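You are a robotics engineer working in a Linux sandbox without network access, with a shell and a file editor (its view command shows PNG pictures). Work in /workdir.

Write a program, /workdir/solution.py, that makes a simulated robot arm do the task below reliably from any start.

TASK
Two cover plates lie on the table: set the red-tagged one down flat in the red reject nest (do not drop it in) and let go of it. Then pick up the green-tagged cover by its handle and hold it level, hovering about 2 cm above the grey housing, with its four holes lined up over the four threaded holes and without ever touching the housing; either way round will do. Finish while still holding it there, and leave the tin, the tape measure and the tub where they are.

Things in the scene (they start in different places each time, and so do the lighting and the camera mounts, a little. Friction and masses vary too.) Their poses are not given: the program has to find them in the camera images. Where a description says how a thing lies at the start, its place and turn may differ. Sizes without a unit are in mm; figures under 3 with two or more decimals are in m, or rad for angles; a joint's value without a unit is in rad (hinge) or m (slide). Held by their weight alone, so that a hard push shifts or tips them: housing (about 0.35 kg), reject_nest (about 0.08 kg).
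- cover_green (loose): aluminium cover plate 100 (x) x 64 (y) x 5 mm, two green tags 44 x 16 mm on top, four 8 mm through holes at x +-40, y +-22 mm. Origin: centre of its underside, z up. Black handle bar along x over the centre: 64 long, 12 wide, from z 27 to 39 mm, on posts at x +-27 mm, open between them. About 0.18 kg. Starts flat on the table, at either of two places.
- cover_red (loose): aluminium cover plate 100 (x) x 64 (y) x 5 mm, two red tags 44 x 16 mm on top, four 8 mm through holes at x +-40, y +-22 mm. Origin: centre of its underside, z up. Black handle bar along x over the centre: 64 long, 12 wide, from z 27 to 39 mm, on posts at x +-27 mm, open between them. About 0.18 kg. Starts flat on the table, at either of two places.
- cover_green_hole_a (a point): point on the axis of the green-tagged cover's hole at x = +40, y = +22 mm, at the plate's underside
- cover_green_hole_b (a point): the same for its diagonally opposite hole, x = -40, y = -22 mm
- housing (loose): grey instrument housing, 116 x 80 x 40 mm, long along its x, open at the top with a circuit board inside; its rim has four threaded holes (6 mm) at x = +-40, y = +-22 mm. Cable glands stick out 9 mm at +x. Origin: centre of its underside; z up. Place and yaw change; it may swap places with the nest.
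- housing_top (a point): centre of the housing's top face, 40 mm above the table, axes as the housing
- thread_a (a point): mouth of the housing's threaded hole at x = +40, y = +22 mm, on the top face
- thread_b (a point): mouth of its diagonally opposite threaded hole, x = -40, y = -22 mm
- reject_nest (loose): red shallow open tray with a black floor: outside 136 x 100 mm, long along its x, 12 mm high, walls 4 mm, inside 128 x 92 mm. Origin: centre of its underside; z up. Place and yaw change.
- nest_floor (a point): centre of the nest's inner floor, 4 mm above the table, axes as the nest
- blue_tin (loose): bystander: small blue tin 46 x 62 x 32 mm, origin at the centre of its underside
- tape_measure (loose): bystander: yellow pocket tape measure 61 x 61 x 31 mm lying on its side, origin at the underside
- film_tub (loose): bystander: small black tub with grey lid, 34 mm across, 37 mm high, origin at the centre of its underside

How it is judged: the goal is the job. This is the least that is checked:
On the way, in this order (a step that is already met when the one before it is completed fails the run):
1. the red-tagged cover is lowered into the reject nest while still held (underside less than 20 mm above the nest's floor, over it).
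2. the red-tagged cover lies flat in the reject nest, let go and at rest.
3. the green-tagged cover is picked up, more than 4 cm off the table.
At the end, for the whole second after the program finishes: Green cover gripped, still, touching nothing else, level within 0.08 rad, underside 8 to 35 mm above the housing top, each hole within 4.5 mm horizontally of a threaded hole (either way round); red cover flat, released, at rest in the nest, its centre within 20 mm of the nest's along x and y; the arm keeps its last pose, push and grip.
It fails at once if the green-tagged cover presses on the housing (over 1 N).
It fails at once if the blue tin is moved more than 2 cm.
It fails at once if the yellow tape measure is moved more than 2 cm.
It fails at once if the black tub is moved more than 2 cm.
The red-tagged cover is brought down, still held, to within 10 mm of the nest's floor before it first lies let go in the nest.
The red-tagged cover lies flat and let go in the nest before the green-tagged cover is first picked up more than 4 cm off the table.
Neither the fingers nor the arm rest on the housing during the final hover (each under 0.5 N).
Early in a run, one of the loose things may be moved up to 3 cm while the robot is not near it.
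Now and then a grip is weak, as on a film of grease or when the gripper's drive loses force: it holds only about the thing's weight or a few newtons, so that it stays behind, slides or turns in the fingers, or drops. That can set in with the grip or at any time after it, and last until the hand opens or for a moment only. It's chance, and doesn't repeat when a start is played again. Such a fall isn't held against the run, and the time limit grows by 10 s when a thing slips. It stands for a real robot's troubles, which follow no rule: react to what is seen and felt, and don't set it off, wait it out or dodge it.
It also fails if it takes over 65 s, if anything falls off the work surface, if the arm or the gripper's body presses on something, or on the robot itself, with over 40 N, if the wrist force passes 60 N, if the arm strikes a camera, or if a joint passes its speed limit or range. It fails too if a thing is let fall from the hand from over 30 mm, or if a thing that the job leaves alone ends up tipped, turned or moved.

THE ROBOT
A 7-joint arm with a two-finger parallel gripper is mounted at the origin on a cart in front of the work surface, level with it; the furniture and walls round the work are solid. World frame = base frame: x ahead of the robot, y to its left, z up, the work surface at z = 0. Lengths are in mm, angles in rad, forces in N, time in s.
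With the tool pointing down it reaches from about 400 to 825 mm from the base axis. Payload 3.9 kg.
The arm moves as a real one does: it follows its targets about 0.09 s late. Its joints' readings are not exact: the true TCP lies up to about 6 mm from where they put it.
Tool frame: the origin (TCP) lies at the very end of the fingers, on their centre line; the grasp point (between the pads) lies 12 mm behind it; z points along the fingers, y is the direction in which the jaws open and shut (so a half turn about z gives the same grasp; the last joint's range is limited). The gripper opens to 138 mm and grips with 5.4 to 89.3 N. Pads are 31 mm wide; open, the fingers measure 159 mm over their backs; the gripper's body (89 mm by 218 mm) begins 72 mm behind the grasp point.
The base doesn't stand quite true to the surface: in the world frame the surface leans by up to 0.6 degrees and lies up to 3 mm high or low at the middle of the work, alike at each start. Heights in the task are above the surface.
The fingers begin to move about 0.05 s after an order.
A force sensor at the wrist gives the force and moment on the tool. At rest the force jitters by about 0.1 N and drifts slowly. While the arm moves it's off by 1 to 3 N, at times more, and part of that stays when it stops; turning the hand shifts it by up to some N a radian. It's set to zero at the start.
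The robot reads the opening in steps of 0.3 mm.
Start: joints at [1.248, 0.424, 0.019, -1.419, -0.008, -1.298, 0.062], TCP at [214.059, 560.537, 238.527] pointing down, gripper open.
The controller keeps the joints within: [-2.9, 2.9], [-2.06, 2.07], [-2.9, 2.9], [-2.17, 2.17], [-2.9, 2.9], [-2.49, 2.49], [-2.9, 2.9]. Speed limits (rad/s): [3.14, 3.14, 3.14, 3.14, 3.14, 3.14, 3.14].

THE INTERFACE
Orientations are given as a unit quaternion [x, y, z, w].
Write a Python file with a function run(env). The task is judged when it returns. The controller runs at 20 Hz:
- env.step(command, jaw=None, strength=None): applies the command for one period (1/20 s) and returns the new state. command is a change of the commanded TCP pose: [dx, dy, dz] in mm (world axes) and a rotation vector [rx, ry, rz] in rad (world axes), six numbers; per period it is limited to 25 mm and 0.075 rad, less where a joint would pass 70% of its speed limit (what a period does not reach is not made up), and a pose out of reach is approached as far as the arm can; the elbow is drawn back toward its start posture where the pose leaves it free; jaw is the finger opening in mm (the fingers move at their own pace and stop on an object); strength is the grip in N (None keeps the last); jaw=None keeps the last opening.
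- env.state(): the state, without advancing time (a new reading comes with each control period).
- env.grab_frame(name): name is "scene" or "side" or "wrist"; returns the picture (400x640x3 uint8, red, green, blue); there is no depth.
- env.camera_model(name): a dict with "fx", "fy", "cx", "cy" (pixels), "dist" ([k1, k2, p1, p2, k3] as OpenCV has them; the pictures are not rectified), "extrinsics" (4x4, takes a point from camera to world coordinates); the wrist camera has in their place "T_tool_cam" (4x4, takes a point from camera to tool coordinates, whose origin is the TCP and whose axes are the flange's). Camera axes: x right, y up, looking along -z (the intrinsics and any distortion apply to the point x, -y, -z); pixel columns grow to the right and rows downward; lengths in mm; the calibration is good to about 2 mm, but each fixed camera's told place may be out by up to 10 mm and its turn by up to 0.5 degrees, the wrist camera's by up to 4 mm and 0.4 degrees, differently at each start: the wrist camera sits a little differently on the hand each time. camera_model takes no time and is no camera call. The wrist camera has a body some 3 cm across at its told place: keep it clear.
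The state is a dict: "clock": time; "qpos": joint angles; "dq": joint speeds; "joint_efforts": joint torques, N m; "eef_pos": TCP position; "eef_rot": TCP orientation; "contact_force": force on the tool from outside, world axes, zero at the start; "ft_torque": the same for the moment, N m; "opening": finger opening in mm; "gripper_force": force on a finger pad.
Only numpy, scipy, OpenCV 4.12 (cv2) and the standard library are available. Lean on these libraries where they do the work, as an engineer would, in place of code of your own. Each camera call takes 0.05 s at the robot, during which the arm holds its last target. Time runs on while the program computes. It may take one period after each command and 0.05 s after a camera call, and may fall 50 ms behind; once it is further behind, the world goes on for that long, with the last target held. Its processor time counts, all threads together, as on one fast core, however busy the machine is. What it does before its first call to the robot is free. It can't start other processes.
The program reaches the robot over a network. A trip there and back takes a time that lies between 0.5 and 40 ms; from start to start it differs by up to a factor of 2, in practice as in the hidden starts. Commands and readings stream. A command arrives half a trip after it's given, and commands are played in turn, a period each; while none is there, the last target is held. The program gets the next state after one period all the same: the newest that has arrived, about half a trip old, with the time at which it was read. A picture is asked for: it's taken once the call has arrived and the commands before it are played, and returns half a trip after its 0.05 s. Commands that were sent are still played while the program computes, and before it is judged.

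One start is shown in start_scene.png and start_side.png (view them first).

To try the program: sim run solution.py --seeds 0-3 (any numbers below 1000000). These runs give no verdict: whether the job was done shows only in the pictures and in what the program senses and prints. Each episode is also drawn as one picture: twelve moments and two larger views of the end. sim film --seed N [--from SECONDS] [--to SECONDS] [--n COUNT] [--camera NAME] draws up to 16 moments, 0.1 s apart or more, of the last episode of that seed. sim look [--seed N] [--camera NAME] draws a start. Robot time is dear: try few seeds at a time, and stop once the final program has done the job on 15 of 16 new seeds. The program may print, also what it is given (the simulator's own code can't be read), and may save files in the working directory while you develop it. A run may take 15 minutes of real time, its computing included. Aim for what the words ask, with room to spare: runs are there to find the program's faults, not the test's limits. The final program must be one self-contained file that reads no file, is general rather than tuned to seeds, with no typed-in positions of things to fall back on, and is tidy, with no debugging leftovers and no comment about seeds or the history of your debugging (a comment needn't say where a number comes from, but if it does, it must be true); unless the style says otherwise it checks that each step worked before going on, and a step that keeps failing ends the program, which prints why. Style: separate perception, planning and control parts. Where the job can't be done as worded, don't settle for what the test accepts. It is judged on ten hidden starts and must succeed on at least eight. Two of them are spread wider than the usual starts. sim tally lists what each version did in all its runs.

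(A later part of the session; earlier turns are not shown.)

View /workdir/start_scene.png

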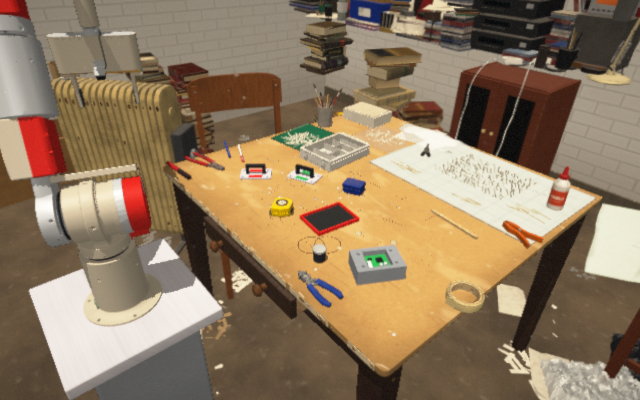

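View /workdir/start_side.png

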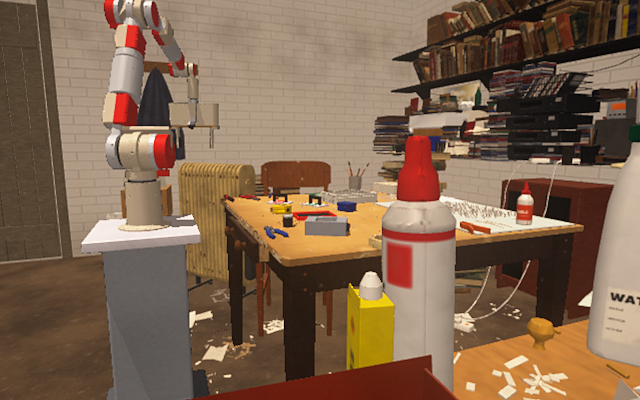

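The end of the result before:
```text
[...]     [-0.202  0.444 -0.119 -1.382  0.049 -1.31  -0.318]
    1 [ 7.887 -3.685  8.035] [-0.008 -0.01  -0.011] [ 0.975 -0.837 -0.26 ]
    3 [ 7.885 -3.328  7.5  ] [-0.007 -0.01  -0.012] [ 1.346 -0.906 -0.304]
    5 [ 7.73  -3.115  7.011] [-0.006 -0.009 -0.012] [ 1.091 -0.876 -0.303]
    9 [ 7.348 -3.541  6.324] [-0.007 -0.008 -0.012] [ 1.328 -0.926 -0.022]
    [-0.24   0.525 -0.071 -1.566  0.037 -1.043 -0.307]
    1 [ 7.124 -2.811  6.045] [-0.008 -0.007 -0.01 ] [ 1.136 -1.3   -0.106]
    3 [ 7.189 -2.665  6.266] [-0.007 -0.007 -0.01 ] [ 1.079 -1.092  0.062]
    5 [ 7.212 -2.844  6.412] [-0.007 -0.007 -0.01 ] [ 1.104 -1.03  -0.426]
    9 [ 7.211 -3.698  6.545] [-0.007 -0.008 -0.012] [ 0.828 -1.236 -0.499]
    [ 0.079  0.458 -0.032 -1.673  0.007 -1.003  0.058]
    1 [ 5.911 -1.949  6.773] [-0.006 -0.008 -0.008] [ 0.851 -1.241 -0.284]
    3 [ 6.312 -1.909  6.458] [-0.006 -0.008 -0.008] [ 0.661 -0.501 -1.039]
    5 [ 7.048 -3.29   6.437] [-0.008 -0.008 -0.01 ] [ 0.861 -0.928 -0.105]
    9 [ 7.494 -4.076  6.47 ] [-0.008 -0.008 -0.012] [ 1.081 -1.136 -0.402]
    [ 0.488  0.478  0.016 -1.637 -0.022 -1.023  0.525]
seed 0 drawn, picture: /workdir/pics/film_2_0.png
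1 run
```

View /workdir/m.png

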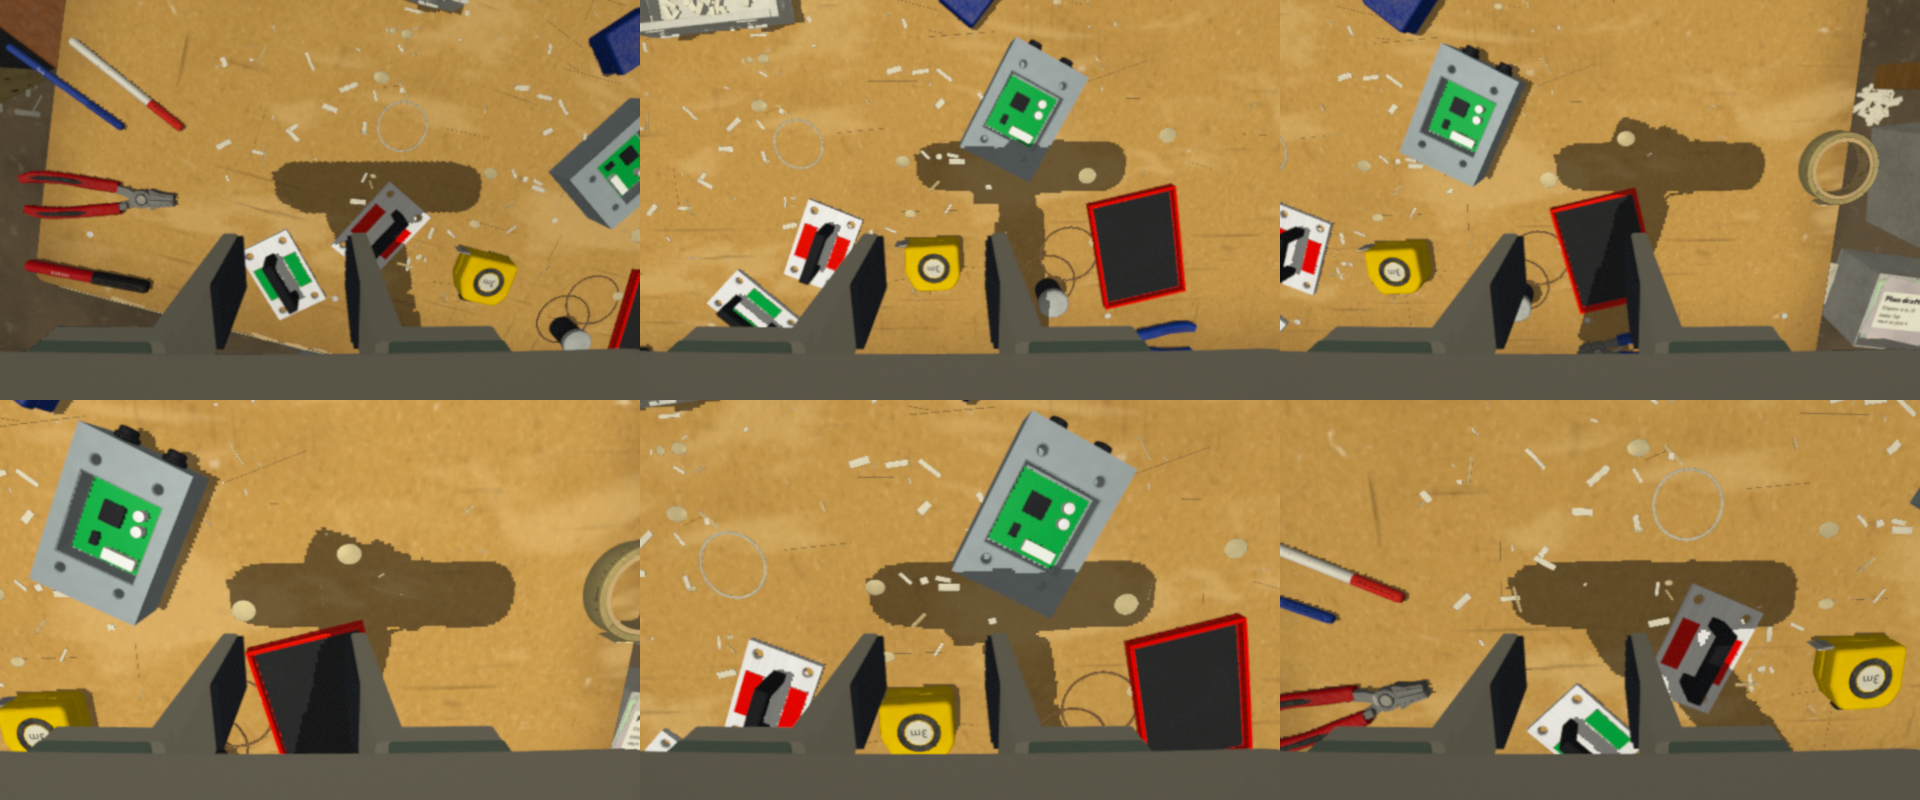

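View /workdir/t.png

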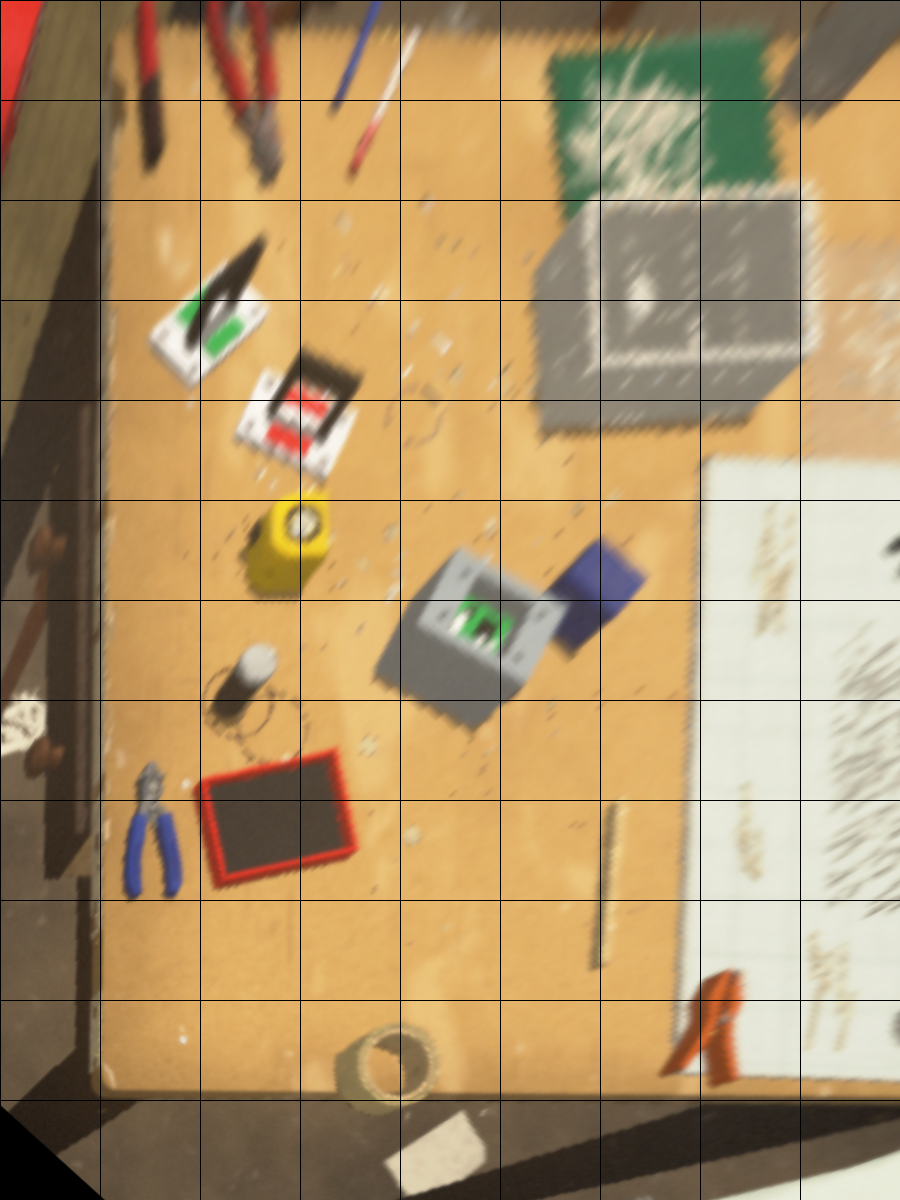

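```bash
cd /workdir; cat > rect.py <<'E'
import pickle,glob,cv2,numpy as np
from scipy.spatial.transform import Rotation as R
M,log=pickle.load(open(glob.glob('data/p_*')[0],'rb'))
m=M['wrist'];K=np.array([[m['fx'],0,m['cx']],[0,m['fy'],m['cy']],[0,0,1]])
def rect(i,px):
    im=cv2.undistort(log[i][1][...,::-1].copy(),K,m['dist'])
    p=cv2.undistortPoints(np.float32(px)[:,None],K,m['dist'],P=K)[:,0]
    H=cv2.getPerspectiveTransform(p,np.float32([[40,-22],[40,22],[-40,22],[-40,-22]])*5+np.float32([400,300]))
    o=cv2.warpPerspective(im,H,(800,600),flags=cv2.INTER_CUBIC);o[::50,::3]=255;o[::3,::50]=255;return o
a=rect(4,[[95.5,59],[158,89.5],[118.5,193.5],[60,166.5]])
b=rect(2,[[173.5,209.5],[210,224],[188,279],[153,265]])
c=cv2.resize(log[5][1][0:240,250:570,::-1],(800,600),interpolation=cv2.INTER_CUBIC)
d=cv2.resize(log[6][1][170:320,330:530,::-1],(800,600),interpolation=cv2.INTER_CUBIC)
cv2.imwrite('m.png',np.vstack([np.hstack([a,b]),np.hstack([c,d])]))
E
python3 rect.py
```

View /workdir/m.png

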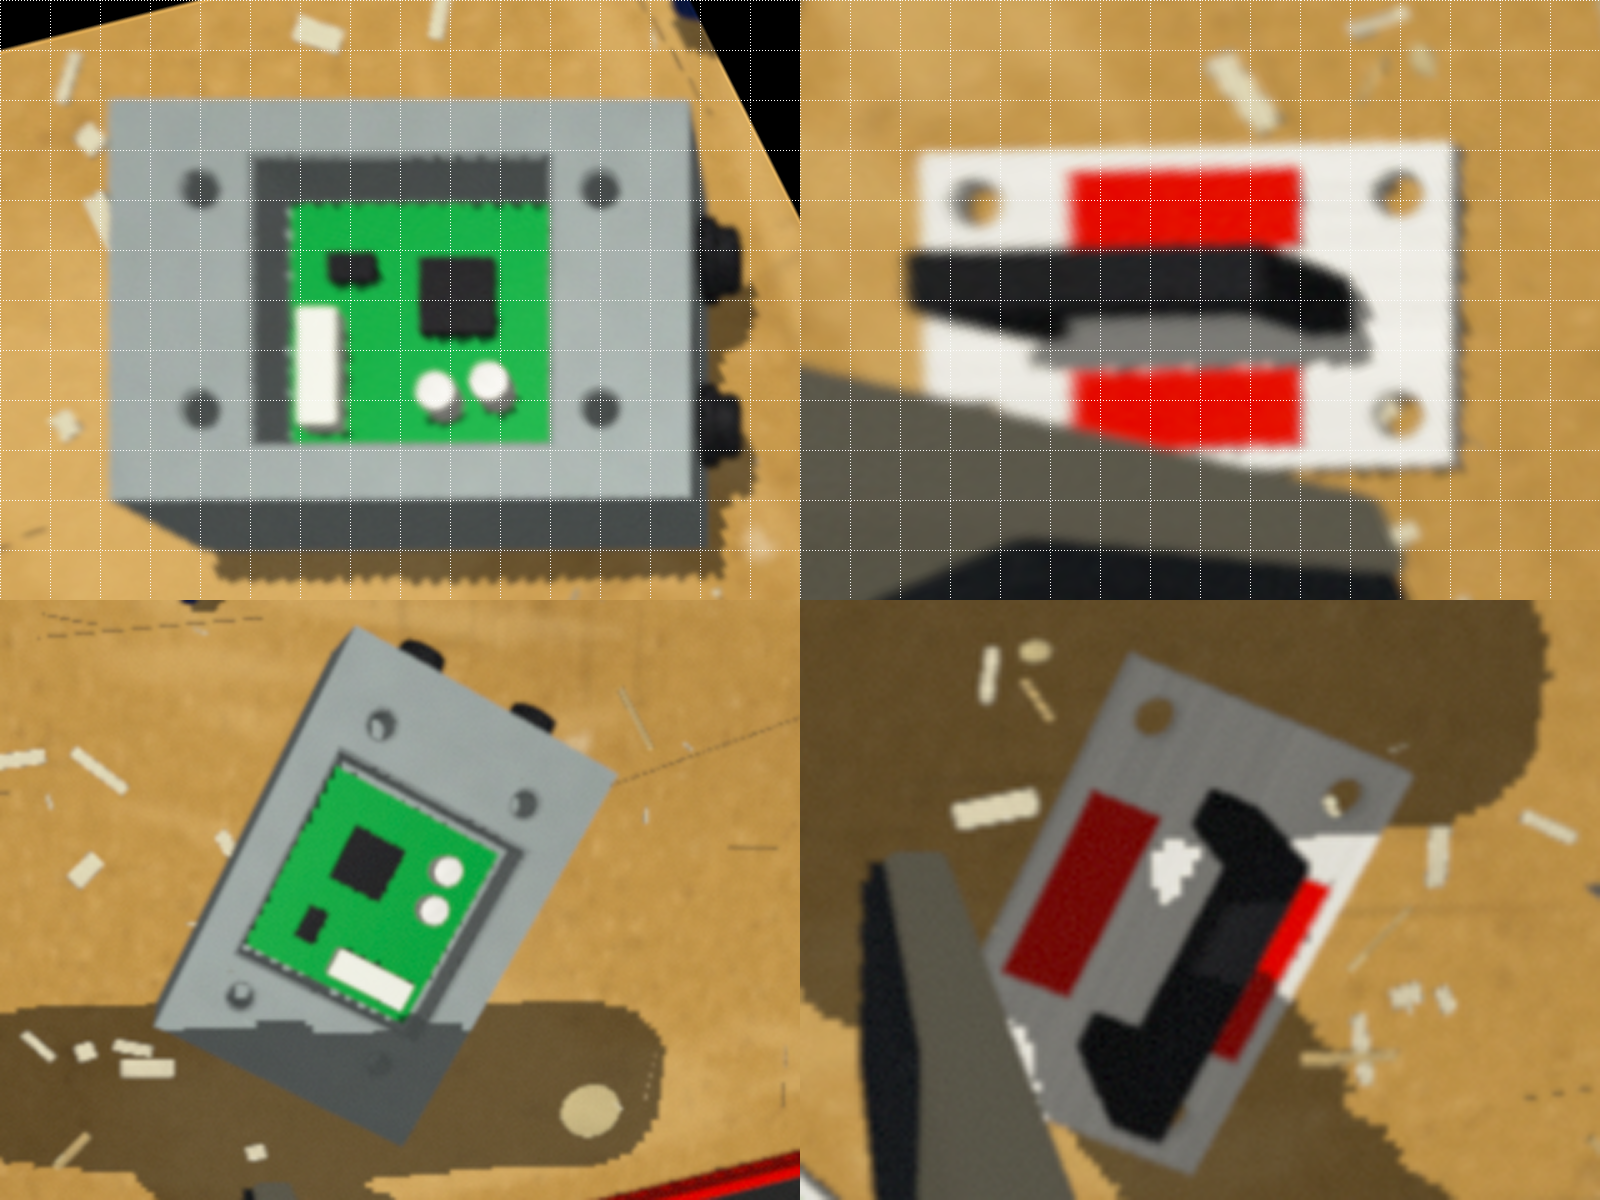

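```bash
cd /workdir; cat > solution.py <<'E'
"""Lay the red-tagged cover in the reject nest, then hover the green-tagged one over the housing.

The scene camera says roughly where things are. The wrist camera then measures each of them by
fitting a 3-D edge model. A held cover and its target are measured in the same picture, so that
the errors of the camera mount and of the joint readings largely cancel.

Lengths are in mm, angles in rad, forces in N. Poses are 4x4 matrices.
"""
from dataclasses import dataclass
from itertools import combinations, product

import cv2
import numpy as np
from scipy.spatial import cKDTree
from scipy.spatial.transform import Rotation


class StepFailed(Exception):
    """A step did not work; it may be tried again."""


class Slipped(StepFailed):
    """The cover is still between the fingers, but not held firmly."""


class Dropped(StepFailed):
    """The cover is no longer between the fingers."""


# ---------------------------------------------------------------------------------------------
# Geometry
# ---------------------------------------------------------------------------------------------

EX, EY, EZ = np.eye(3)


def make_pose(position=(0, 0, 0), rotvec=(0, 0, 0)):
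    pose = np.eye(4)
    pose[:3, :3] = Rotation.from_rotvec(rotvec).as_matrix()
    pose[:3, 3] = position
    return pose


def transform(pose, points):
    return points @ pose[:3, :3].T + pose[:3, 3]


def relative(frame, pose):
    return np.linalg.inv(frame) @ pose


def raised(pose, height):
    return make_pose(height * EZ) @ pose


def rotvec_of(pose):
    return Rotation.from_matrix(pose[:3, :3]).as_rotvec()


def yaw_of(pose):
    return np.arctan2(pose[1, 0], pose[0, 0])


def tilt_of(pose):
    return np.arccos(min(1.0, abs(pose[2, 2])))


def levelled(pose):
    return make_pose(pose[:3, 3], yaw_of(pose) * EZ)


def wrap(angle):
    return (angle + np.pi) % (2 * np.pi) - np.pi


def displacement(start, goal):
    """Shift and rotation vector, in world axes, that lead from one pose to another."""
    return np.r_[goal[:3, 3] - start[:3, 3], rotvec_of(goal @ np.linalg.inv(start))]


def grid(xs, ys, zs):
    return np.array(list(product(xs, ys, zs)), float)


HALF_TURN = make_pose(rotvec=np.pi * EZ)
POINT_DOWN = make_pose(rotvec=np.pi * EX)


# ---------------------------------------------------------------------------------------------
# Perception: what the things look like
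# ---------------------------------------------------------------------------------------------

# What changes in the picture when an edge is crossed outwards.
TO_WOOD, FROM_RED, FROM_GREEN, LIGHTER, DARKER = range(5)

# An edge sample shows when exactly one of its two faces is turned to the camera.
EDGE = np.dtype([("point", float, 3), ("along", float, 3), ("outward", float, 3),
                 ("faces", float, (2, 3)), ("change", int)])
HOLES = grid((-40, 40), (-22, 22), (0,))
HOUSING_TOP = 40.0
NEST_FLOOR = 4.0
HANDLE_WIDTH = 12.0


@dataclass(frozen=True, eq=False)
class Model:
    name: str
    patches: list       # (colour, points that have it); the first is the telltale one
    edges: np.ndarray   # EDGE samples
    blocks: list        # (low corner, high corner) of the parts that hide other parts


def line_edge(start, end, outward, change, faces=(EZ, -EZ), spacing=3.0):
    length = np.linalg.norm(end - start)
    along = (end - start) / length
    stations = np.linspace(1.5, length - 1.5, max(2, int(length / spacing)))
    return [(start + s * along, along, outward, faces, change) for s in stations]


def rectangle_edges(centre, half_x, half_y, change, crease=False):
    """A flat outline or, as a crease, those sides of it whose wall the camera can see."""
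    edges = []
    for normal, out, half in ((EX, half_x, half_y * EY), (EY, half_y, half_x * EX)):
        for side in (normal, -normal):
            middle = np.asarray(centre) + out * side
            faces = (EZ, -side if crease else -EZ)
            edges += line_edge(middle - half, middle + half, side, change, faces)
    return edges


def box_edges(low, high, change):
    """The silhouette of a box."""
    centre, half = np.add(high, low) / 2, np.subtract(high, low) / 2
    edges = []
    for (first, second), signs in product(combinations(np.eye(3), 2), product((-1, 1), repeat=2)):
        faces = (signs[0] * first, signs[1] * second)
        outward, reach = faces[0] + faces[1], np.cross(first, second) * half
        middle = centre + outward * half
        edges += line_edge(middle - reach, middle + reach, outward, change, faces)
    return edges


def hole_edges(height, radius, change):
    spokes = [np.array([np.cos(a), np.sin(a), 0]) for a in np.arange(12) * np.pi / 6]
    return [(hole + height * EZ + radius * spoke, np.cross(EZ, spoke), -spoke, (EZ, -EZ), change)
            for hole in HOLES for spoke in spokes]


def frame_points(half_x, half_y, height):
    return np.vstack([grid(np.linspace(-half_x, half_x, 8), (-half_y, half_y), (height,)),
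                      grid((-half_x, half_x), np.linspace(-half_y, half_y, 6)[1:-1], (height,))])


def cover_model(colour, tag_change):
    handle = [((-32, -6, 27), (32, 6, 39)), ((22, -6, 5), (32, 6, 39)), ((-32, -6, 5), (-22, 6, 39))]
    edges = box_edges((-50, -32, 0), (50, 32, 5), TO_WOOD) + hole_edges(5, 4, DARKER)
    for y in (-20, 20):
        edges += rectangle_edges((0, y, 5), 22, 8, tag_change)
    for block in handle:
        edges += box_edges(*block, LIGHTER)
    patches = [(colour, grid(np.linspace(-18, 18, 6), (-24, -16, 16, 24), (5,))),
               ("grey", np.vstack([grid((-46, 46), (-28, -12, 0, 12, 28), (5,)),
                                   grid((-29, 29), (-27, -15, 15, 27), (5,))])),
               ("black", grid(np.linspace(-28, 28, 8), (-2, 2), (39,))),
               ("wood", frame_points(60, 42, 0))]
    return Model(colour + " cover", patches, np.array(edges, EDGE), handle)


def housing_model():
    body = ((-58, -40, 0), (58, 40, HOUSING_TOP))
    edges = (box_edges(*body, TO_WOOD) + hole_edges(HOUSING_TOP, 3.6, DARKER)
             + rectangle_edges(HOUSING_TOP * EZ, 58, 40, DARKER, crease=True)
             + rectangle_edges(HOUSING_TOP * EZ, 30, 28.5, LIGHTER))
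    opening = np.linspace(-21, 21, 5)
    patches = [("green", grid(opening, opening, (HOUSING_TOP,))),
               ("grey", frame_points(53, 35, HOUSING_TOP)),
               ("grey", grid((-46, -35, 35, 46), (-30, -10, 10, 30), (HOUSING_TOP,))),
               ("wood", np.vstack([frame_points(68, 48, 0), frame_points(76, 56, 0)]))]
    return Model("housing", patches, np.array(edges, EDGE), [body])


def nest_model():
    edges = box_edges((-68, -50, 0), (68, 50, 12), FROM_RED)
    patches = [("red", frame_points(66, 48, 12)),
               ("black", np.vstack([frame_points(54, 36, 8), frame_points(30, 15, 8)])),
               ("wood", frame_points(80, 62, 6))]
    return Model("nest", patches, np.array(edges, EDGE), [])


RED_COVER = cover_model("red", FROM_RED)
GREEN_COVER = cover_model("green", FROM_GREEN)
HOUSING = housing_model()
NEST = nest_model()


def unhidden(points, eye, blocks):
    """Which points have a line of sight to the eye that passes through none of the blocks."""
    clear = np.ones(len(points), bool)
    rays = eye - points + 1e-9
    for low, high in blocks:
        near, far = (np.add(low, 0.05) - points) / rays, (np.subtract(high, 0.05) - points) / rays
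        enter, leave = np.minimum(near, far).max(1), np.maximum(near, far).min(1)
        clear &= (enter > leave) | (leave < 0)
    return clear


# ---------------------------------------------------------------------------------------------
# Perception: pictures, search by colour, measurement by edges
# ---------------------------------------------------------------------------------------------

# How far a pose may be from its first guess: along and about the thing's own x, y and z.
LYING_FLAT = np.array([20, 20, 5, 0.006, 0.006, 0.3])
LYING_ANYHOW = np.array([20, 20, 20, 0.3, 0.3, 0.3])
JUST_MEASURED = np.array([2, 2, 0.5, 0.002, 0.002, 0.01])
IN_FINGERS = np.array([5, 4, 4, 0.006, 0.1, 0.03])


def ramp(values, zero, one):
    return np.clip((values - zero) / (one - zero), 0, 1)


class View:
    """An undistorted picture with its camera pose and a mask of the pixels that can be used."""

    def __init__(self, picture, calibration, camera_pose):
        self.matrix = np.array([[calibration["fx"], 0, calibration["cx"]],
                                [0, calibration["fy"], calibration["cy"]], [0, 0, 1]])
        self.pose = camera_pose @ np.diag([1.0, -1, -1, 1])
        self.eye = self.pose[:3, 3]
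        self.projection = self.matrix @ np.linalg.inv(self.pose)[:3]
        self.rgb = cv2.undistort(picture, self.matrix, np.asarray(calibration["dist"])).astype(np.float32)
        self.usable = np.zeros(picture.shape[:2], np.uint8)
        self.usable[4:-4, 4:-4] = 1

    def project(self, points):
        homogeneous = transform(self.projection, points)
        return homogeneous[..., :2] / homogeneous[..., 2:]

    def onto_plane(self, pixels, height):
        rays = np.c_[pixels, np.ones(len(pixels))] @ np.linalg.inv(self.projection[:, :3]).T
        return self.eye + rays * (height - self.eye[2]) / rays[:, 2:]

    def hide(self, corners):
        """Leave out what lies behind the convex body with these corners."""
        cv2.fillConvexPoly(self.usable, cv2.convexHull(self.project(corners).astype(np.int32)), 0)

    @staticmethod
    def sample(image, pixels, outside=0.0):
        return cv2.remap(image, pixels.astype(np.float32), None, cv2.INTER_LINEAR, borderValue=outside)

    def likeness(self, colour):
        """How much each pixel looks like the colour, from 0 to 1."""
        red, green, blue = cv2.split(self.rgb)
        if colour == "red":
            return ramp(redness(red, green, blue), 0.12, 0.3)
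        if colour == "green":
            return ramp(greenness(red, green, blue), 0.04, 0.14)
        value = np.maximum(np.maximum(red, green), blue)
        value /= np.percentile(value[::8, ::8], 80)
        if colour == "black":
            return ramp(value, 0.6, 0.3)
        warm = ramp(warmth(red, green, blue), 0.13, 0.25)
        if colour == "wood":
            return warm * ramp(redness(red, green, blue), 0.3, 0.12)
        return (1 - warm) * ramp(value, 0.18, 0.3) * ramp(greenness(red, green, blue), 0.14, 0.04)


def warmth(red, green, blue):
    return (np.minimum(red, 1.4 * green) - blue) / (red + blue + 10)


def redness(red, green, blue):
    return (red - green - np.abs(green - blue)) / (red + green + 20)


def greenness(red, green, blue):
    other = np.maximum(red, blue)
    return (green - other) / (green + other + 20)


def search(view, model, places, count=1):
    """The level poses, at or near the given places, whose colours match best; best first."""
    unknown = 0.3
    maps = {colour: view.likeness(colour) for colour in {colour for colour, _ in model.patches}}
    telltale, marks = model.patches[0]
    pixels = np.argwhere((maps[telltale] > 0.5) & (view.usable > 0))[:, ::-1]
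    if len(pixels) < 4:
        return []
    seen = view.onto_plane(pixels[::1 + len(pixels) // 4000], places[0, 2] + marks[0, 2])
    radius = np.linalg.norm(marks[:, :2], axis=1).min() + 15
    places = places[cKDTree(seen[:, :2]).query(places[:, :2], distance_upper_bound=radius)[0] < radius]
    if len(places) == 0:
        return []
    for likeness in maps.values():
        likeness[view.usable == 0] = unknown

    def best_yaws(centres, yaws):
        scores = np.ones((len(yaws), len(centres)))
        for score, yaw in zip(scores, yaws):
            turn = make_pose(rotvec=yaw * EZ)[:3, :3]
            eye = (view.eye - centres.mean(0)) @ turn
            for colour, points in model.patches:
                points = points[unhidden(points, eye, model.blocks)] @ turn.T
                pixels = view.project(centres[:, None] + points)
                score *= 0.05 + view.sample(maps[colour], pixels, unknown).mean(1)
        return scores.max(0), yaws[scores.argmax(0)]

    scores, yaws = best_yaws(places, np.arange(14) * np.pi / 14)
    nudges = grid(np.arange(-8, 9, 2), np.arange(-8, 9, 2), (0,))
    found = []
    while len(found) < count + 2 and scores.max() > 0:
        peak = scores.argmax()
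        centres = places[peak] + nudges
        fine, fine_yaws = best_yaws(centres, yaws[peak] + np.linspace(-0.2, 0.2, 9))
        best = fine.argmax()
        found.append((fine[best], make_pose(centres[best], fine_yaws[best] * EZ)))
        scores[np.linalg.norm(places - places[peak], axis=1) < 50] = 0
    return [pose for _, pose in sorted(found, key=lambda item: -item[0])[:count]]


@dataclass
class Fit:
    pose: np.ndarray
    matched: int    # edge samples that lie on an edge of the picture
    expected: int   # edge samples that should be in view

    @property
    def support(self):
        return self.matched / max(self.expected, 1)

    @property
    def good(self):
        return self.matched >= 35 and self.support >= 0.4


def match_edges(view, model, pose, reach):
    """Look up to `reach` pixels across each visible model edge for the same edge in the picture.

    Returns the points that found one, their picture normals, the distances along these normals,
    and the number of points that looked.
    """
    edges = model.edges
    eye = transform(np.linalg.inv(pose), view.eye)
    facing = np.einsum("nfk,nk->nf", edges["faces"], eye - edges["point"]) > 0
    just_outside = edges["point"] + 0.5 * edges["outward"]
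    edges = edges[(facing[:, 0] != facing[:, 1]) & unhidden(just_outside, eye, model.blocks)]
    pixels, ahead, outside = (view.project(transform(pose, edges["point"] + step))
                              for step in (0, edges["along"], edges["outward"]))
    normals = (ahead - pixels)[:, ::-1] * (1, -1)
    normals /= np.linalg.norm(normals, axis=1, keepdims=True) + 1e-9
    normals *= np.sign(np.sum(normals * (outside - pixels), axis=1, keepdims=True))

    offsets = np.arange(-reach - 1.5, reach + 1.6, 0.5)
    scans = pixels[:, None] + offsets[:, None] * normals[:, None]
    in_view = view.sample(view.usable, scans).all(1)
    rgb = cv2.split(view.sample(view.rgb, scans))
    light = 0.4 * np.log(np.max(rgb, axis=0) + 40)
    changes = np.array([warmth(*rgb), -redness(*rgb), -greenness(*rgb), light, -light])
    rows = np.arange(len(edges))
    profile = changes[edges["change"], rows]
    rise = profile[:, 4:] - profile[:, :-4]
    before, here, after, offsets = rise[:, :-2], rise[:, 1:-1], rise[:, 2:], offsets[3:-3]
    peaks = (here >= before) & (here > after) & (here > 0.04)
    pick = (peaks * here * np.exp(-(offsets / reach) ** 2)).argmax(1)
    found = in_view & peaks[rows, pick]
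    before, here, after = (part[rows, pick][found] for part in (before, here, after))
    distances = offsets[pick[found]] + 0.25 * (before - after) / (before - 2 * here + after)
    return edges["point"][found], normals[found], distances, int(in_view.sum())


def fit_edges(view, model, guess, spread):
    """Refine a pose by robust Gauss-Newton steps, matching the edges anew before each one."""
    steps = np.diag([0.1, 0.1, 0.1, 1e-3, 1e-3, 1e-3])
    nudges = [make_pose(step[:3], step[3:]) for step in steps]
    pose = guess
    for reach in (12, 12, 8, 8, 5, 3, 3, 2):
        points, normals, distances, _ = match_edges(view, model, pose, reach)
        pixels = view.project(transform(pose, points))
        jacobian = np.column_stack([np.sum((view.project(transform(pose @ nudge, points)) - pixels) * normals, 1)
                                    for nudge in nudges]) / steps.diagonal()
        weights = 0.5 / np.hypot(1, 3 * distances / reach)
        drift = relative(guess, pose)
        drift = np.r_[drift[:3, 3], rotvec_of(drift)]
        step = np.linalg.lstsq(np.vstack([jacobian * weights[:, None], np.diag(1 / spread)]),
                               np.r_[distances * weights, -drift / spread], rcond=None)[0]
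        pose = pose @ make_pose(step[:3], step[3:])
    _, _, distances, expected = match_edges(view, model, pose, 2)
    return Fit(pose, int(np.sum(np.abs(distances) < 1.3)), expected)


class Eyes:
    """Takes the pictures and answers where things are."""

    def __init__(self, env):
        self.env = env

    def scene_view(self):
        calibration = self.env.camera_model("scene")
        return View(self.env.grab_frame("scene"), calibration, np.asarray(calibration["extrinsics"]))

    def wrist_view(self):
        """The wrist picture with the gripper masked out, and the tool pose it was taken at."""
        calibration = self.env.camera_model("wrist")
        picture = self.env.grab_frame("wrist")
        state = self.env.state()
        tool = tool_pose(state)
        view = View(picture, calibration, tool @ np.asarray(calibration["T_tool_cam"]))
        pad = state["opening"] / 2
        finger = np.vstack([grid((-16, 16), (pad - 3, pad + 9), (2,)),
                            grid((-19, 19), (pad - 3, pad + 25), (-60,))])
        for side in (-1, 1):
            view.hide(transform(tool, finger * (1, side, 1)))
        view.hide(transform(tool, grid((-30, 20), (-130, 130), (-62, -100))))
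        return view, tool

    @staticmethod
    def candidates(view, model):
        """Likely poses of a thing anywhere in front of the robot and within its reach."""
        places = grid(np.arange(250, 850, 8), np.arange(-600, 600, 8), (0,))
        distance = np.linalg.norm(places, axis=1)
        return search(view, model, places[(distance > 350) & (distance < 840)], count=3)

    @staticmethod
    def measure(view, model, near, radius=72, heights=(0,), spread=LYING_FLAT):
        """The pose of a thing that lies near the given pose, or None if it is not seen there."""
        span = np.arange(-radius, radius + 1, 8)
        fits = [fit_edges(view, model, guess, spread) for height in heights
                for guess in search(view, model, grid(near[0, 3] + span, near[1, 3] + span, (height,)))]
        fits = [fit for fit in fits if fit.good]
        return max(fits, key=lambda fit: fit.support).pose if fits else None

    @staticmethod
    def measure_held(view, model, expected):
        """The pose of the held cover, or None; what it hides is masked out of the view."""
        fit = fit_edges(view, model, expected, IN_FINGERS)
        if not fit.good:
            return None
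        view.hide(transform(fit.pose, grid((-51, 51), (-33, 33), (0, 5))))
        return fit.pose


# ---------------------------------------------------------------------------------------------
# Planning
# ---------------------------------------------------------------------------------------------

REACH = (415.0, 800.0)
TRAVEL_HEIGHT = 95.0      # TCP height at which a held cover clears everything on the table
FINGERTIP_HEIGHT = 18.0   # above the cover's underside, with the pads across the handle bar
HOVER_GAP = 21.0


def bearing_of(pose):
    return np.arctan2(pose[1, 3], pose[0, 3])


def twist_of(pose):
    """Turn of the hand away from straight outwards: about the angle of the last joint."""
    return wrap(yaw_of(pose) - bearing_of(pose))


def facing(pose, yaw):
    """Of the two ways round of a thing, the one whose x axis is closer to the given yaw."""
    return pose if abs(wrap(yaw_of(pose) - yaw)) <= np.pi / 2 else pose @ HALF_TURN


def grasp_pose(cover, clearance=0.0):
    return cover @ make_pose((FINGERTIP_HEIGHT + clearance) * EZ) @ POINT_DOWN


def viewing_pose(thing, height, aside=0.0):
    """A tool pose within reach that has the thing in view, if need be beside a held cover."""
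    options = []
    for side in (aside, -aside):
        pose = levelled(thing) @ make_pose((-50, side + 15, 0)) @ POINT_DOWN
        distance = np.linalg.norm(pose[:2, 3])
        reachable = np.clip(distance, *REACH)
        pose[:3, 3] = *(pose[:2, 3] * reachable / distance), height
        options.append((abs(reachable - distance), pose))
    return min(options, key=lambda option: option[0])[1]


def holding_pose(target, height, in_hand, back=0.0):
    """The tool pose that holds the cover level, its underside this high over the target's origin."""
    centre = transform(target, height * EZ - back * EX)
    return make_pose(centre, yaw_of(target) * EZ) @ np.linalg.inv(in_hand)


def hole_error(cover, housing):
    """The largest horizontal distance between a cover's hole and its threaded hole."""
    misses = transform(cover, HOLES) - transform(housing, HOLES + HOUSING_TOP * EZ)
    return np.linalg.norm(misses[:, :2], axis=1).max()


def smooth_path(start, goal, speed, period):
    """Minimum-jerk poses, one per period, that swing round the base and keep the wrist unwound."""
    def coordinates(pose):
        lean = relative(make_pose(rotvec=yaw_of(pose) * EZ) @ POINT_DOWN, pose)
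        return np.r_[np.linalg.norm(pose[:2, 3]), bearing_of(pose), pose[2, 3], twist_of(pose), rotvec_of(lean)]

    first, last = coordinates(start), coordinates(goal)
    change = last - first
    distance = np.linalg.norm(goal[:3, 3] - start[:3, 3])
    turn = abs(change[1] + change[3]) + np.linalg.norm(change[4:])
    duration = max(0.25, distance / speed, np.sqrt(distance / 200), turn / 0.7, np.sqrt(turn))
    times = np.linspace(0, 1, int(np.ceil(duration / period)) + 1)[1:]
    path = []
    for share in times ** 3 * (10 - 15 * times + 6 * times ** 2):
        radius, bearing, height, twist, *lean = first + share * change
        position = (radius * np.cos(bearing), radius * np.sin(bearing), height)
        path.append(make_pose(position, (bearing + twist) * EZ) @ POINT_DOWN @ make_pose(rotvec=lean))
    return path


# ---------------------------------------------------------------------------------------------
# Control
# ---------------------------------------------------------------------------------------------

PERIOD = 0.05
GRIP_FORCE = 60.0
JAW_LOOKING = 130.0
JAW_READY = 42.0
TOUCH_FORCE = 4.5
BUMP_FORCE = 15.0


def tool_pose(state):
    return make_pose(state["eef_pos"], Rotation.from_quat(state["eef_rot"]).as_rotvec())


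class Arm:
    """Moves the tool and the fingers, and watches the grip and the wrist force meanwhile."""

    def __init__(self, env):
        self.env = env
        self.state = env.state()
        self.target = self.pose
        self.jaw = JAW_LOOKING
        self.holding = False

    @property
    def pose(self):
        return tool_pose(self.state)

    @property
    def force(self):
        return np.array(self.state["contact_force"])

    @property
    def grip_is_firm(self):
        return self.state["gripper_force"] > GRIP_FORCE / 3

    def step(self, command=(0, 0, 0, 0, 0, 0)):
        self.state = self.env.step(np.asarray(command, float), jaw=self.jaw, strength=GRIP_FORCE)
        if self.holding and self.state["opening"] < HANDLE_WIDTH / 2:
            self.holding = False
            raise Dropped("the cover slipped out of the fingers")

    def step_to(self, pose):
        command, self.target = displacement(self.target, pose), pose
        self.step(command)

    def wait(self, seconds):
        for _ in range(round(seconds / PERIOD)):
            self.step()

    def move(self, goal, speed=280.0):
        """Follow a smooth path to the goal; back off upwards if something is in the way."""
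        unloaded = self.force
        for pose in smooth_path(self.target, goal, speed, PERIOD):
            self.step_to(pose)
            if self.force[2] - max(unloaded[2], 0) > BUMP_FORCE:
                self.step_to(raised(self.pose, 5))
                raise StepFailed("the hand met something on its way")

    def settle(self, tolerance=0.5):
        """Trim the command until the arm stands still at its target."""
        self.wait(0.15)
        for _ in range(24):
            before = self.pose
            error = displacement(before, self.target)
            self.step(0.2 * error)
            moved = np.linalg.norm(displacement(before, self.pose)[:3])
            if np.linalg.norm(error[:3]) < tolerance and moved < tolerance / 3:
                return
        self.target = self.pose

    def rise_to(self, height):
        if self.target[2, 3] < height - 5:
            self.move(raised(self.target, height - self.target[2, 3]))

    def travel(self, goal):
        self.rise_to(TRAVEL_HEIGHT)
        self.move(goal)
        self.settle(1.5)

    def lower_until_touch(self, depth, speed=14.0):
        """Creep down until the wrist feels support; returns whether it did within the depth."""
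        unloaded = self.force[2]
        for _ in range(int(depth / (speed * PERIOD))):
            self.step_to(raised(self.target, -speed * PERIOD))
            if self.force[2] - unloaded > TOUCH_FORCE:
                self.step_to(raised(self.target, 2 * speed * PERIOD))
                return True
        return False

    def grip(self):
        """Close the fingers; returns whether they stopped on something as wide as the handle."""
        self.jaw = 0.0
        self.wait(0.2)
        for _ in range(20):
            before = self.state["opening"]
            self.wait(0.1)
            if abs(self.state["opening"] - before) < 0.2:
                break
        self.holding = abs(self.state["opening"] - HANDLE_WIDTH) < 3
        return self.holding

    def open(self, width):
        self.holding = False
        self.jaw = width
        for _ in range(40):
            if abs(self.state["opening"] - width) < 4:
                return
            self.step()


# ---------------------------------------------------------------------------------------------
# The job
# ---------------------------------------------------------------------------------------------

ATTEMPTS = 4


class Job:
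    def __init__(self, env):
        self.arm = Arm(env)
        self.eyes = Eyes(env)
        self.home = self.arm.pose
        self.where = {}        # model -> pose at which it was last seen
        self.in_hand = None    # the held cover's pose in the tool frame

    def survey(self):
        view = self.eyes.scene_view()
        for model in (RED_COVER, GREEN_COVER, NEST, HOUSING):
            candidates = self.eyes.candidates(view, model)
            if not candidates:
                raise StepFailed(f"the scene camera does not show the {model.name}")
            self.where[model] = candidates[0]

    def look_holding(self, model):
        """Check the grip by feel and by sight; returns the view and the held cover's pose."""
        view, tool = self.eyes.wrist_view()
        cover = self.eyes.measure_held(view, model, tool @ self.in_hand)
        if cover is None:
            raise Slipped(f"the {model.name} is not where the fingers took it")
        self.in_hand = relative(tool, cover)
        return view, cover

    def find_cover(self, model):
        guess = facing(self.where[model], bearing_of(self.where[model]))
        self.arm.travel(viewing_pose(guess, 110))
        view, tool = self.eyes.wrist_view()
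        cover = self.eyes.measure(view, model, guess)
        if cover is None:
            raise StepFailed(f"the wrist camera does not show the {model.name}")
        self.where[model] = facing(cover, yaw_of(tool))
        return self.where[model]

    def find_target(self, model, held):
        guess = facing(self.where[model], bearing_of(self.where[model]))
        self.arm.travel(viewing_pose(guess, 145, aside=100))
        view, cover = self.look_holding(held)
        target = self.eyes.measure(view, model, guess)
        if target is None:
            raise StepFailed(f"the wrist camera does not show the {model.name}")
        self.where[model] = facing(target, yaw_of(cover))
        return self.where[model]

    def pick(self, model):
        self.arm.jaw = 70
        cover = self.find_cover(model)
        self.arm.jaw = JAW_READY
        self.arm.move(grasp_pose(cover, 40))
        self.arm.open(JAW_READY)
        self.arm.move(grasp_pose(cover), speed=60)
        self.arm.settle(1.0)
        if not self.arm.grip():
            raise StepFailed(f"the fingers missed the handle of the {model.name}")
        self.in_hand = relative(self.arm.pose, cover)
        self.look_holding(model)
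        self.arm.move(raised(self.arm.target, 15))
        self.arm.wait(0.1)
        self.look_holding(model)

    def reject_red(self):
        self.pick(RED_COVER)
        nest = self.find_target(NEST, RED_COVER)
        self.arm.move(holding_pose(nest, 70, self.in_hand))
        self.arm.move(holding_pose(nest, NEST_FLOOR + 8, self.in_hand), speed=80)
        self.arm.settle(1.0)
        self.look_holding(RED_COVER)
        if not self.arm.lower_until_touch(20):
            raise StepFailed("no floor")
        self.arm.open(JAW_READY)
        self.arm.rise_to(TRAVEL_HEIGHT)
        self.arm.jaw = 70
        self.arm.travel(viewing_pose(nest, 120))
        view, _ = self.eyes.wrist_view()
        fit_edges(view, NEST, nest, LYING_FLAT)
        fit_edges(view, RED_COVER, raised(nest, 4), LYING_FLAT)

    def hover_green(self):
        self.pick(GREEN_COVER)
        housing = self.find_target(HOUSING, GREEN_COVER)
        for gap, back in ((40, 45), (HOVER_GAP, 0), (HOVER_GAP, 0)):
            self.arm.move(holding_pose(housing, HOUSING_TOP + gap, self.in_hand, back))
            self.arm.settle()
            view, cover = self.look_holding(GREEN_COVER)
            fit = fit_edges(view, HOUSING, housing, JUST_MEASURED)
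            if fit.good:
                housing = fit.pose
            print(hole_error(cover, housing))


def run(env):
    cv2.setNumThreads(1)
    job = Job(env)
    job.survey()
    job.reject_red()
    job.hover_green()
E
cat > harness.py <<'E'

# ---- development harness (appended to solution.py to make dev.py)
import pickle as _pk, traceback as _tb
_run=run; _fit=fit_edges
def run(env):
    global fit_edges
    np.set_printoptions(precision=3,suppress=True,linewidth=160)
    L=dict(frames=[],states=[],fits=[],M={n:env.camera_model(n) for n in("scene","side","wrist")})
    class E:
        def state(s): return env.state()
        def camera_model(s,n): return env.camera_model(n)
        def step(s,c,jaw=None,strength=None):
            st=env.step(c,jaw=jaw,strength=strength); L['states'].append((np.array(c),jaw,st)); return st
        def grab_frame(s,n):
            im=env.grab_frame(n); L['frames'].append((n,im,env.state())); return im
    def f(view,model,guess,spread):
        r=_fit(view,model,guess,spread)
        L['fits'].append((len(L['frames'])-1,model.name,guess,spread,r.pose,r.matched,r.expected,np.packbits(view.usable)))
        return r
    fit_edges=f
    try: _run(E())
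    except Exception: _tb.print_exc(); print(_tb.format_exc()[-600:])
    finally:
        fit_edges=_fit
        k=int(L['M']['scene']['fx']*1e4)%100000; print('log',k)
        _pk.dump(L,open('data/r_%d.pkl'%k,'wb'))
E
cat > show.py <<'E'
import sys,pickle,glob,os,cv2,numpy as np
from solution import *
np.set_printoptions(precision=3,suppress=True,linewidth=170)
MOD={m.name:m for m in(RED_COVER,GREEN_COVER,NEST,HOUSING)}
def load(k): return pickle.load(open(f'data/r_{k}.pkl' if k else max(glob.glob('data/r_*'),key=os.path.getmtime),'rb'))
def mkview(L,i):
    n,im,s=L['frames'][i];m=L['M'][n]
    return View(im,m,tool_pose(s)@m['T_tool_cam'] if n=='wrist' else m['extrinsics'])
if __name__=='__main__':
    L=load(sys.argv[1] if len(sys.argv)>1 else None);out={}
    sel=[int(a) for a in sys.argv[2:]]
    for i,(n,_,s) in enumerate(L['frames']):
        if n=='wrist' and(not sel or i in sel):
            out[i]=cv2.resize(mkview(L,i).rgb[...,::-1].astype(np.uint8),None,fx=2,fy=2)
            cv2.putText(out[i],f"{i} t={s['clock']:.1f}",(10,780),0,1.2,(255,255,255),2)
    for i,name,g,sp,p,ma,ex,us in L['fits']:
        s=L['frames'][i][2];r=relative(tool_pose(s)@POINT_DOWN,p)
        print(i,f"{s['clock']:.1f}",name,f"{ma}/{ex}",'world',p[:3,3].round(1),f"yaw {yaw_of(p):.3f} tilt {tilt_of(p):.3f}",'hand',r[:3,3].round(1),rotvec_of(r),f"grip {s['gripper_force']:.0f} {s['opening']:.1f}")
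        if i not in out: continue
        v=mkview(L,i);v.usable=np.unpackbits(us).reshape(400,640)
        pts,n,d,_=match_edges(v,MOD[name],p,3)
        cv2.drawContours(out[i],[c*2 for c in cv2.findContours(v.usable,cv2.RETR_LIST,2)[0]],-1,(255,128,0),1)
        for q,e in zip(v.project(transform(p,pts)),d): cv2.circle(out[i],tuple(np.int32(np.round(q*2+.5))),2,(255,255,0) if abs(e)<1.3 else (255,0,255),-1)
    I=list(out.values());c=2 if len(I)<=4 else 3
    I=[cv2.resize(i,(1920//c,1200//c),interpolation=cv2.INTER_AREA) for i in I]
    while len(I)%c:I.append(I[0]*0)
    cv2.imwrite('m.png',np.vstack([np.hstack(I[k:k+c]) for k in range(0,len(I),c)]))
E
cat > t_scene.py <<'E'
from show import *
import time
M,log=pickle.load(open(glob.glob('data/p_*')[0],'rb'));I=[]
for s in range(1,13):
    im=cv2.imread(f'pics/look_{s}.png');v=View(im[...,::-1].copy(),M['scene'],M['scene']['extrinsics'])
    o=cv2.resize(v.rgb[...,::-1].astype(np.uint8),None,fx=2,fy=2);t=time.time()
    for m,c,h in((RED_COVER,(0,0,255),(50,32,5)),(GREEN_COVER,(0,160,0),(50,32,5)),(NEST,(255,255,0),(68,50,12)),(HOUSING,(255,0,0),(58,40,40))):
        p=Eyes.candidates(v,m)[0]
        cv2.polylines(o,[np.int32(2*v.project(transform(p,np.array([[1,1,1],[1,-1,1],[-1,-1,1],[-1,1,1]])*h)))],True,c,1)
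    I.append(o[290:610,380:900])
print(time.time()-t)
cv2.imwrite('t.png',np.vstack([np.hstack(I[k:k+3]) for k in range(0,12,3)]))
E
python3 t_scene.py
```

View /workdir/t.png

```text
0.35674428939819336
```

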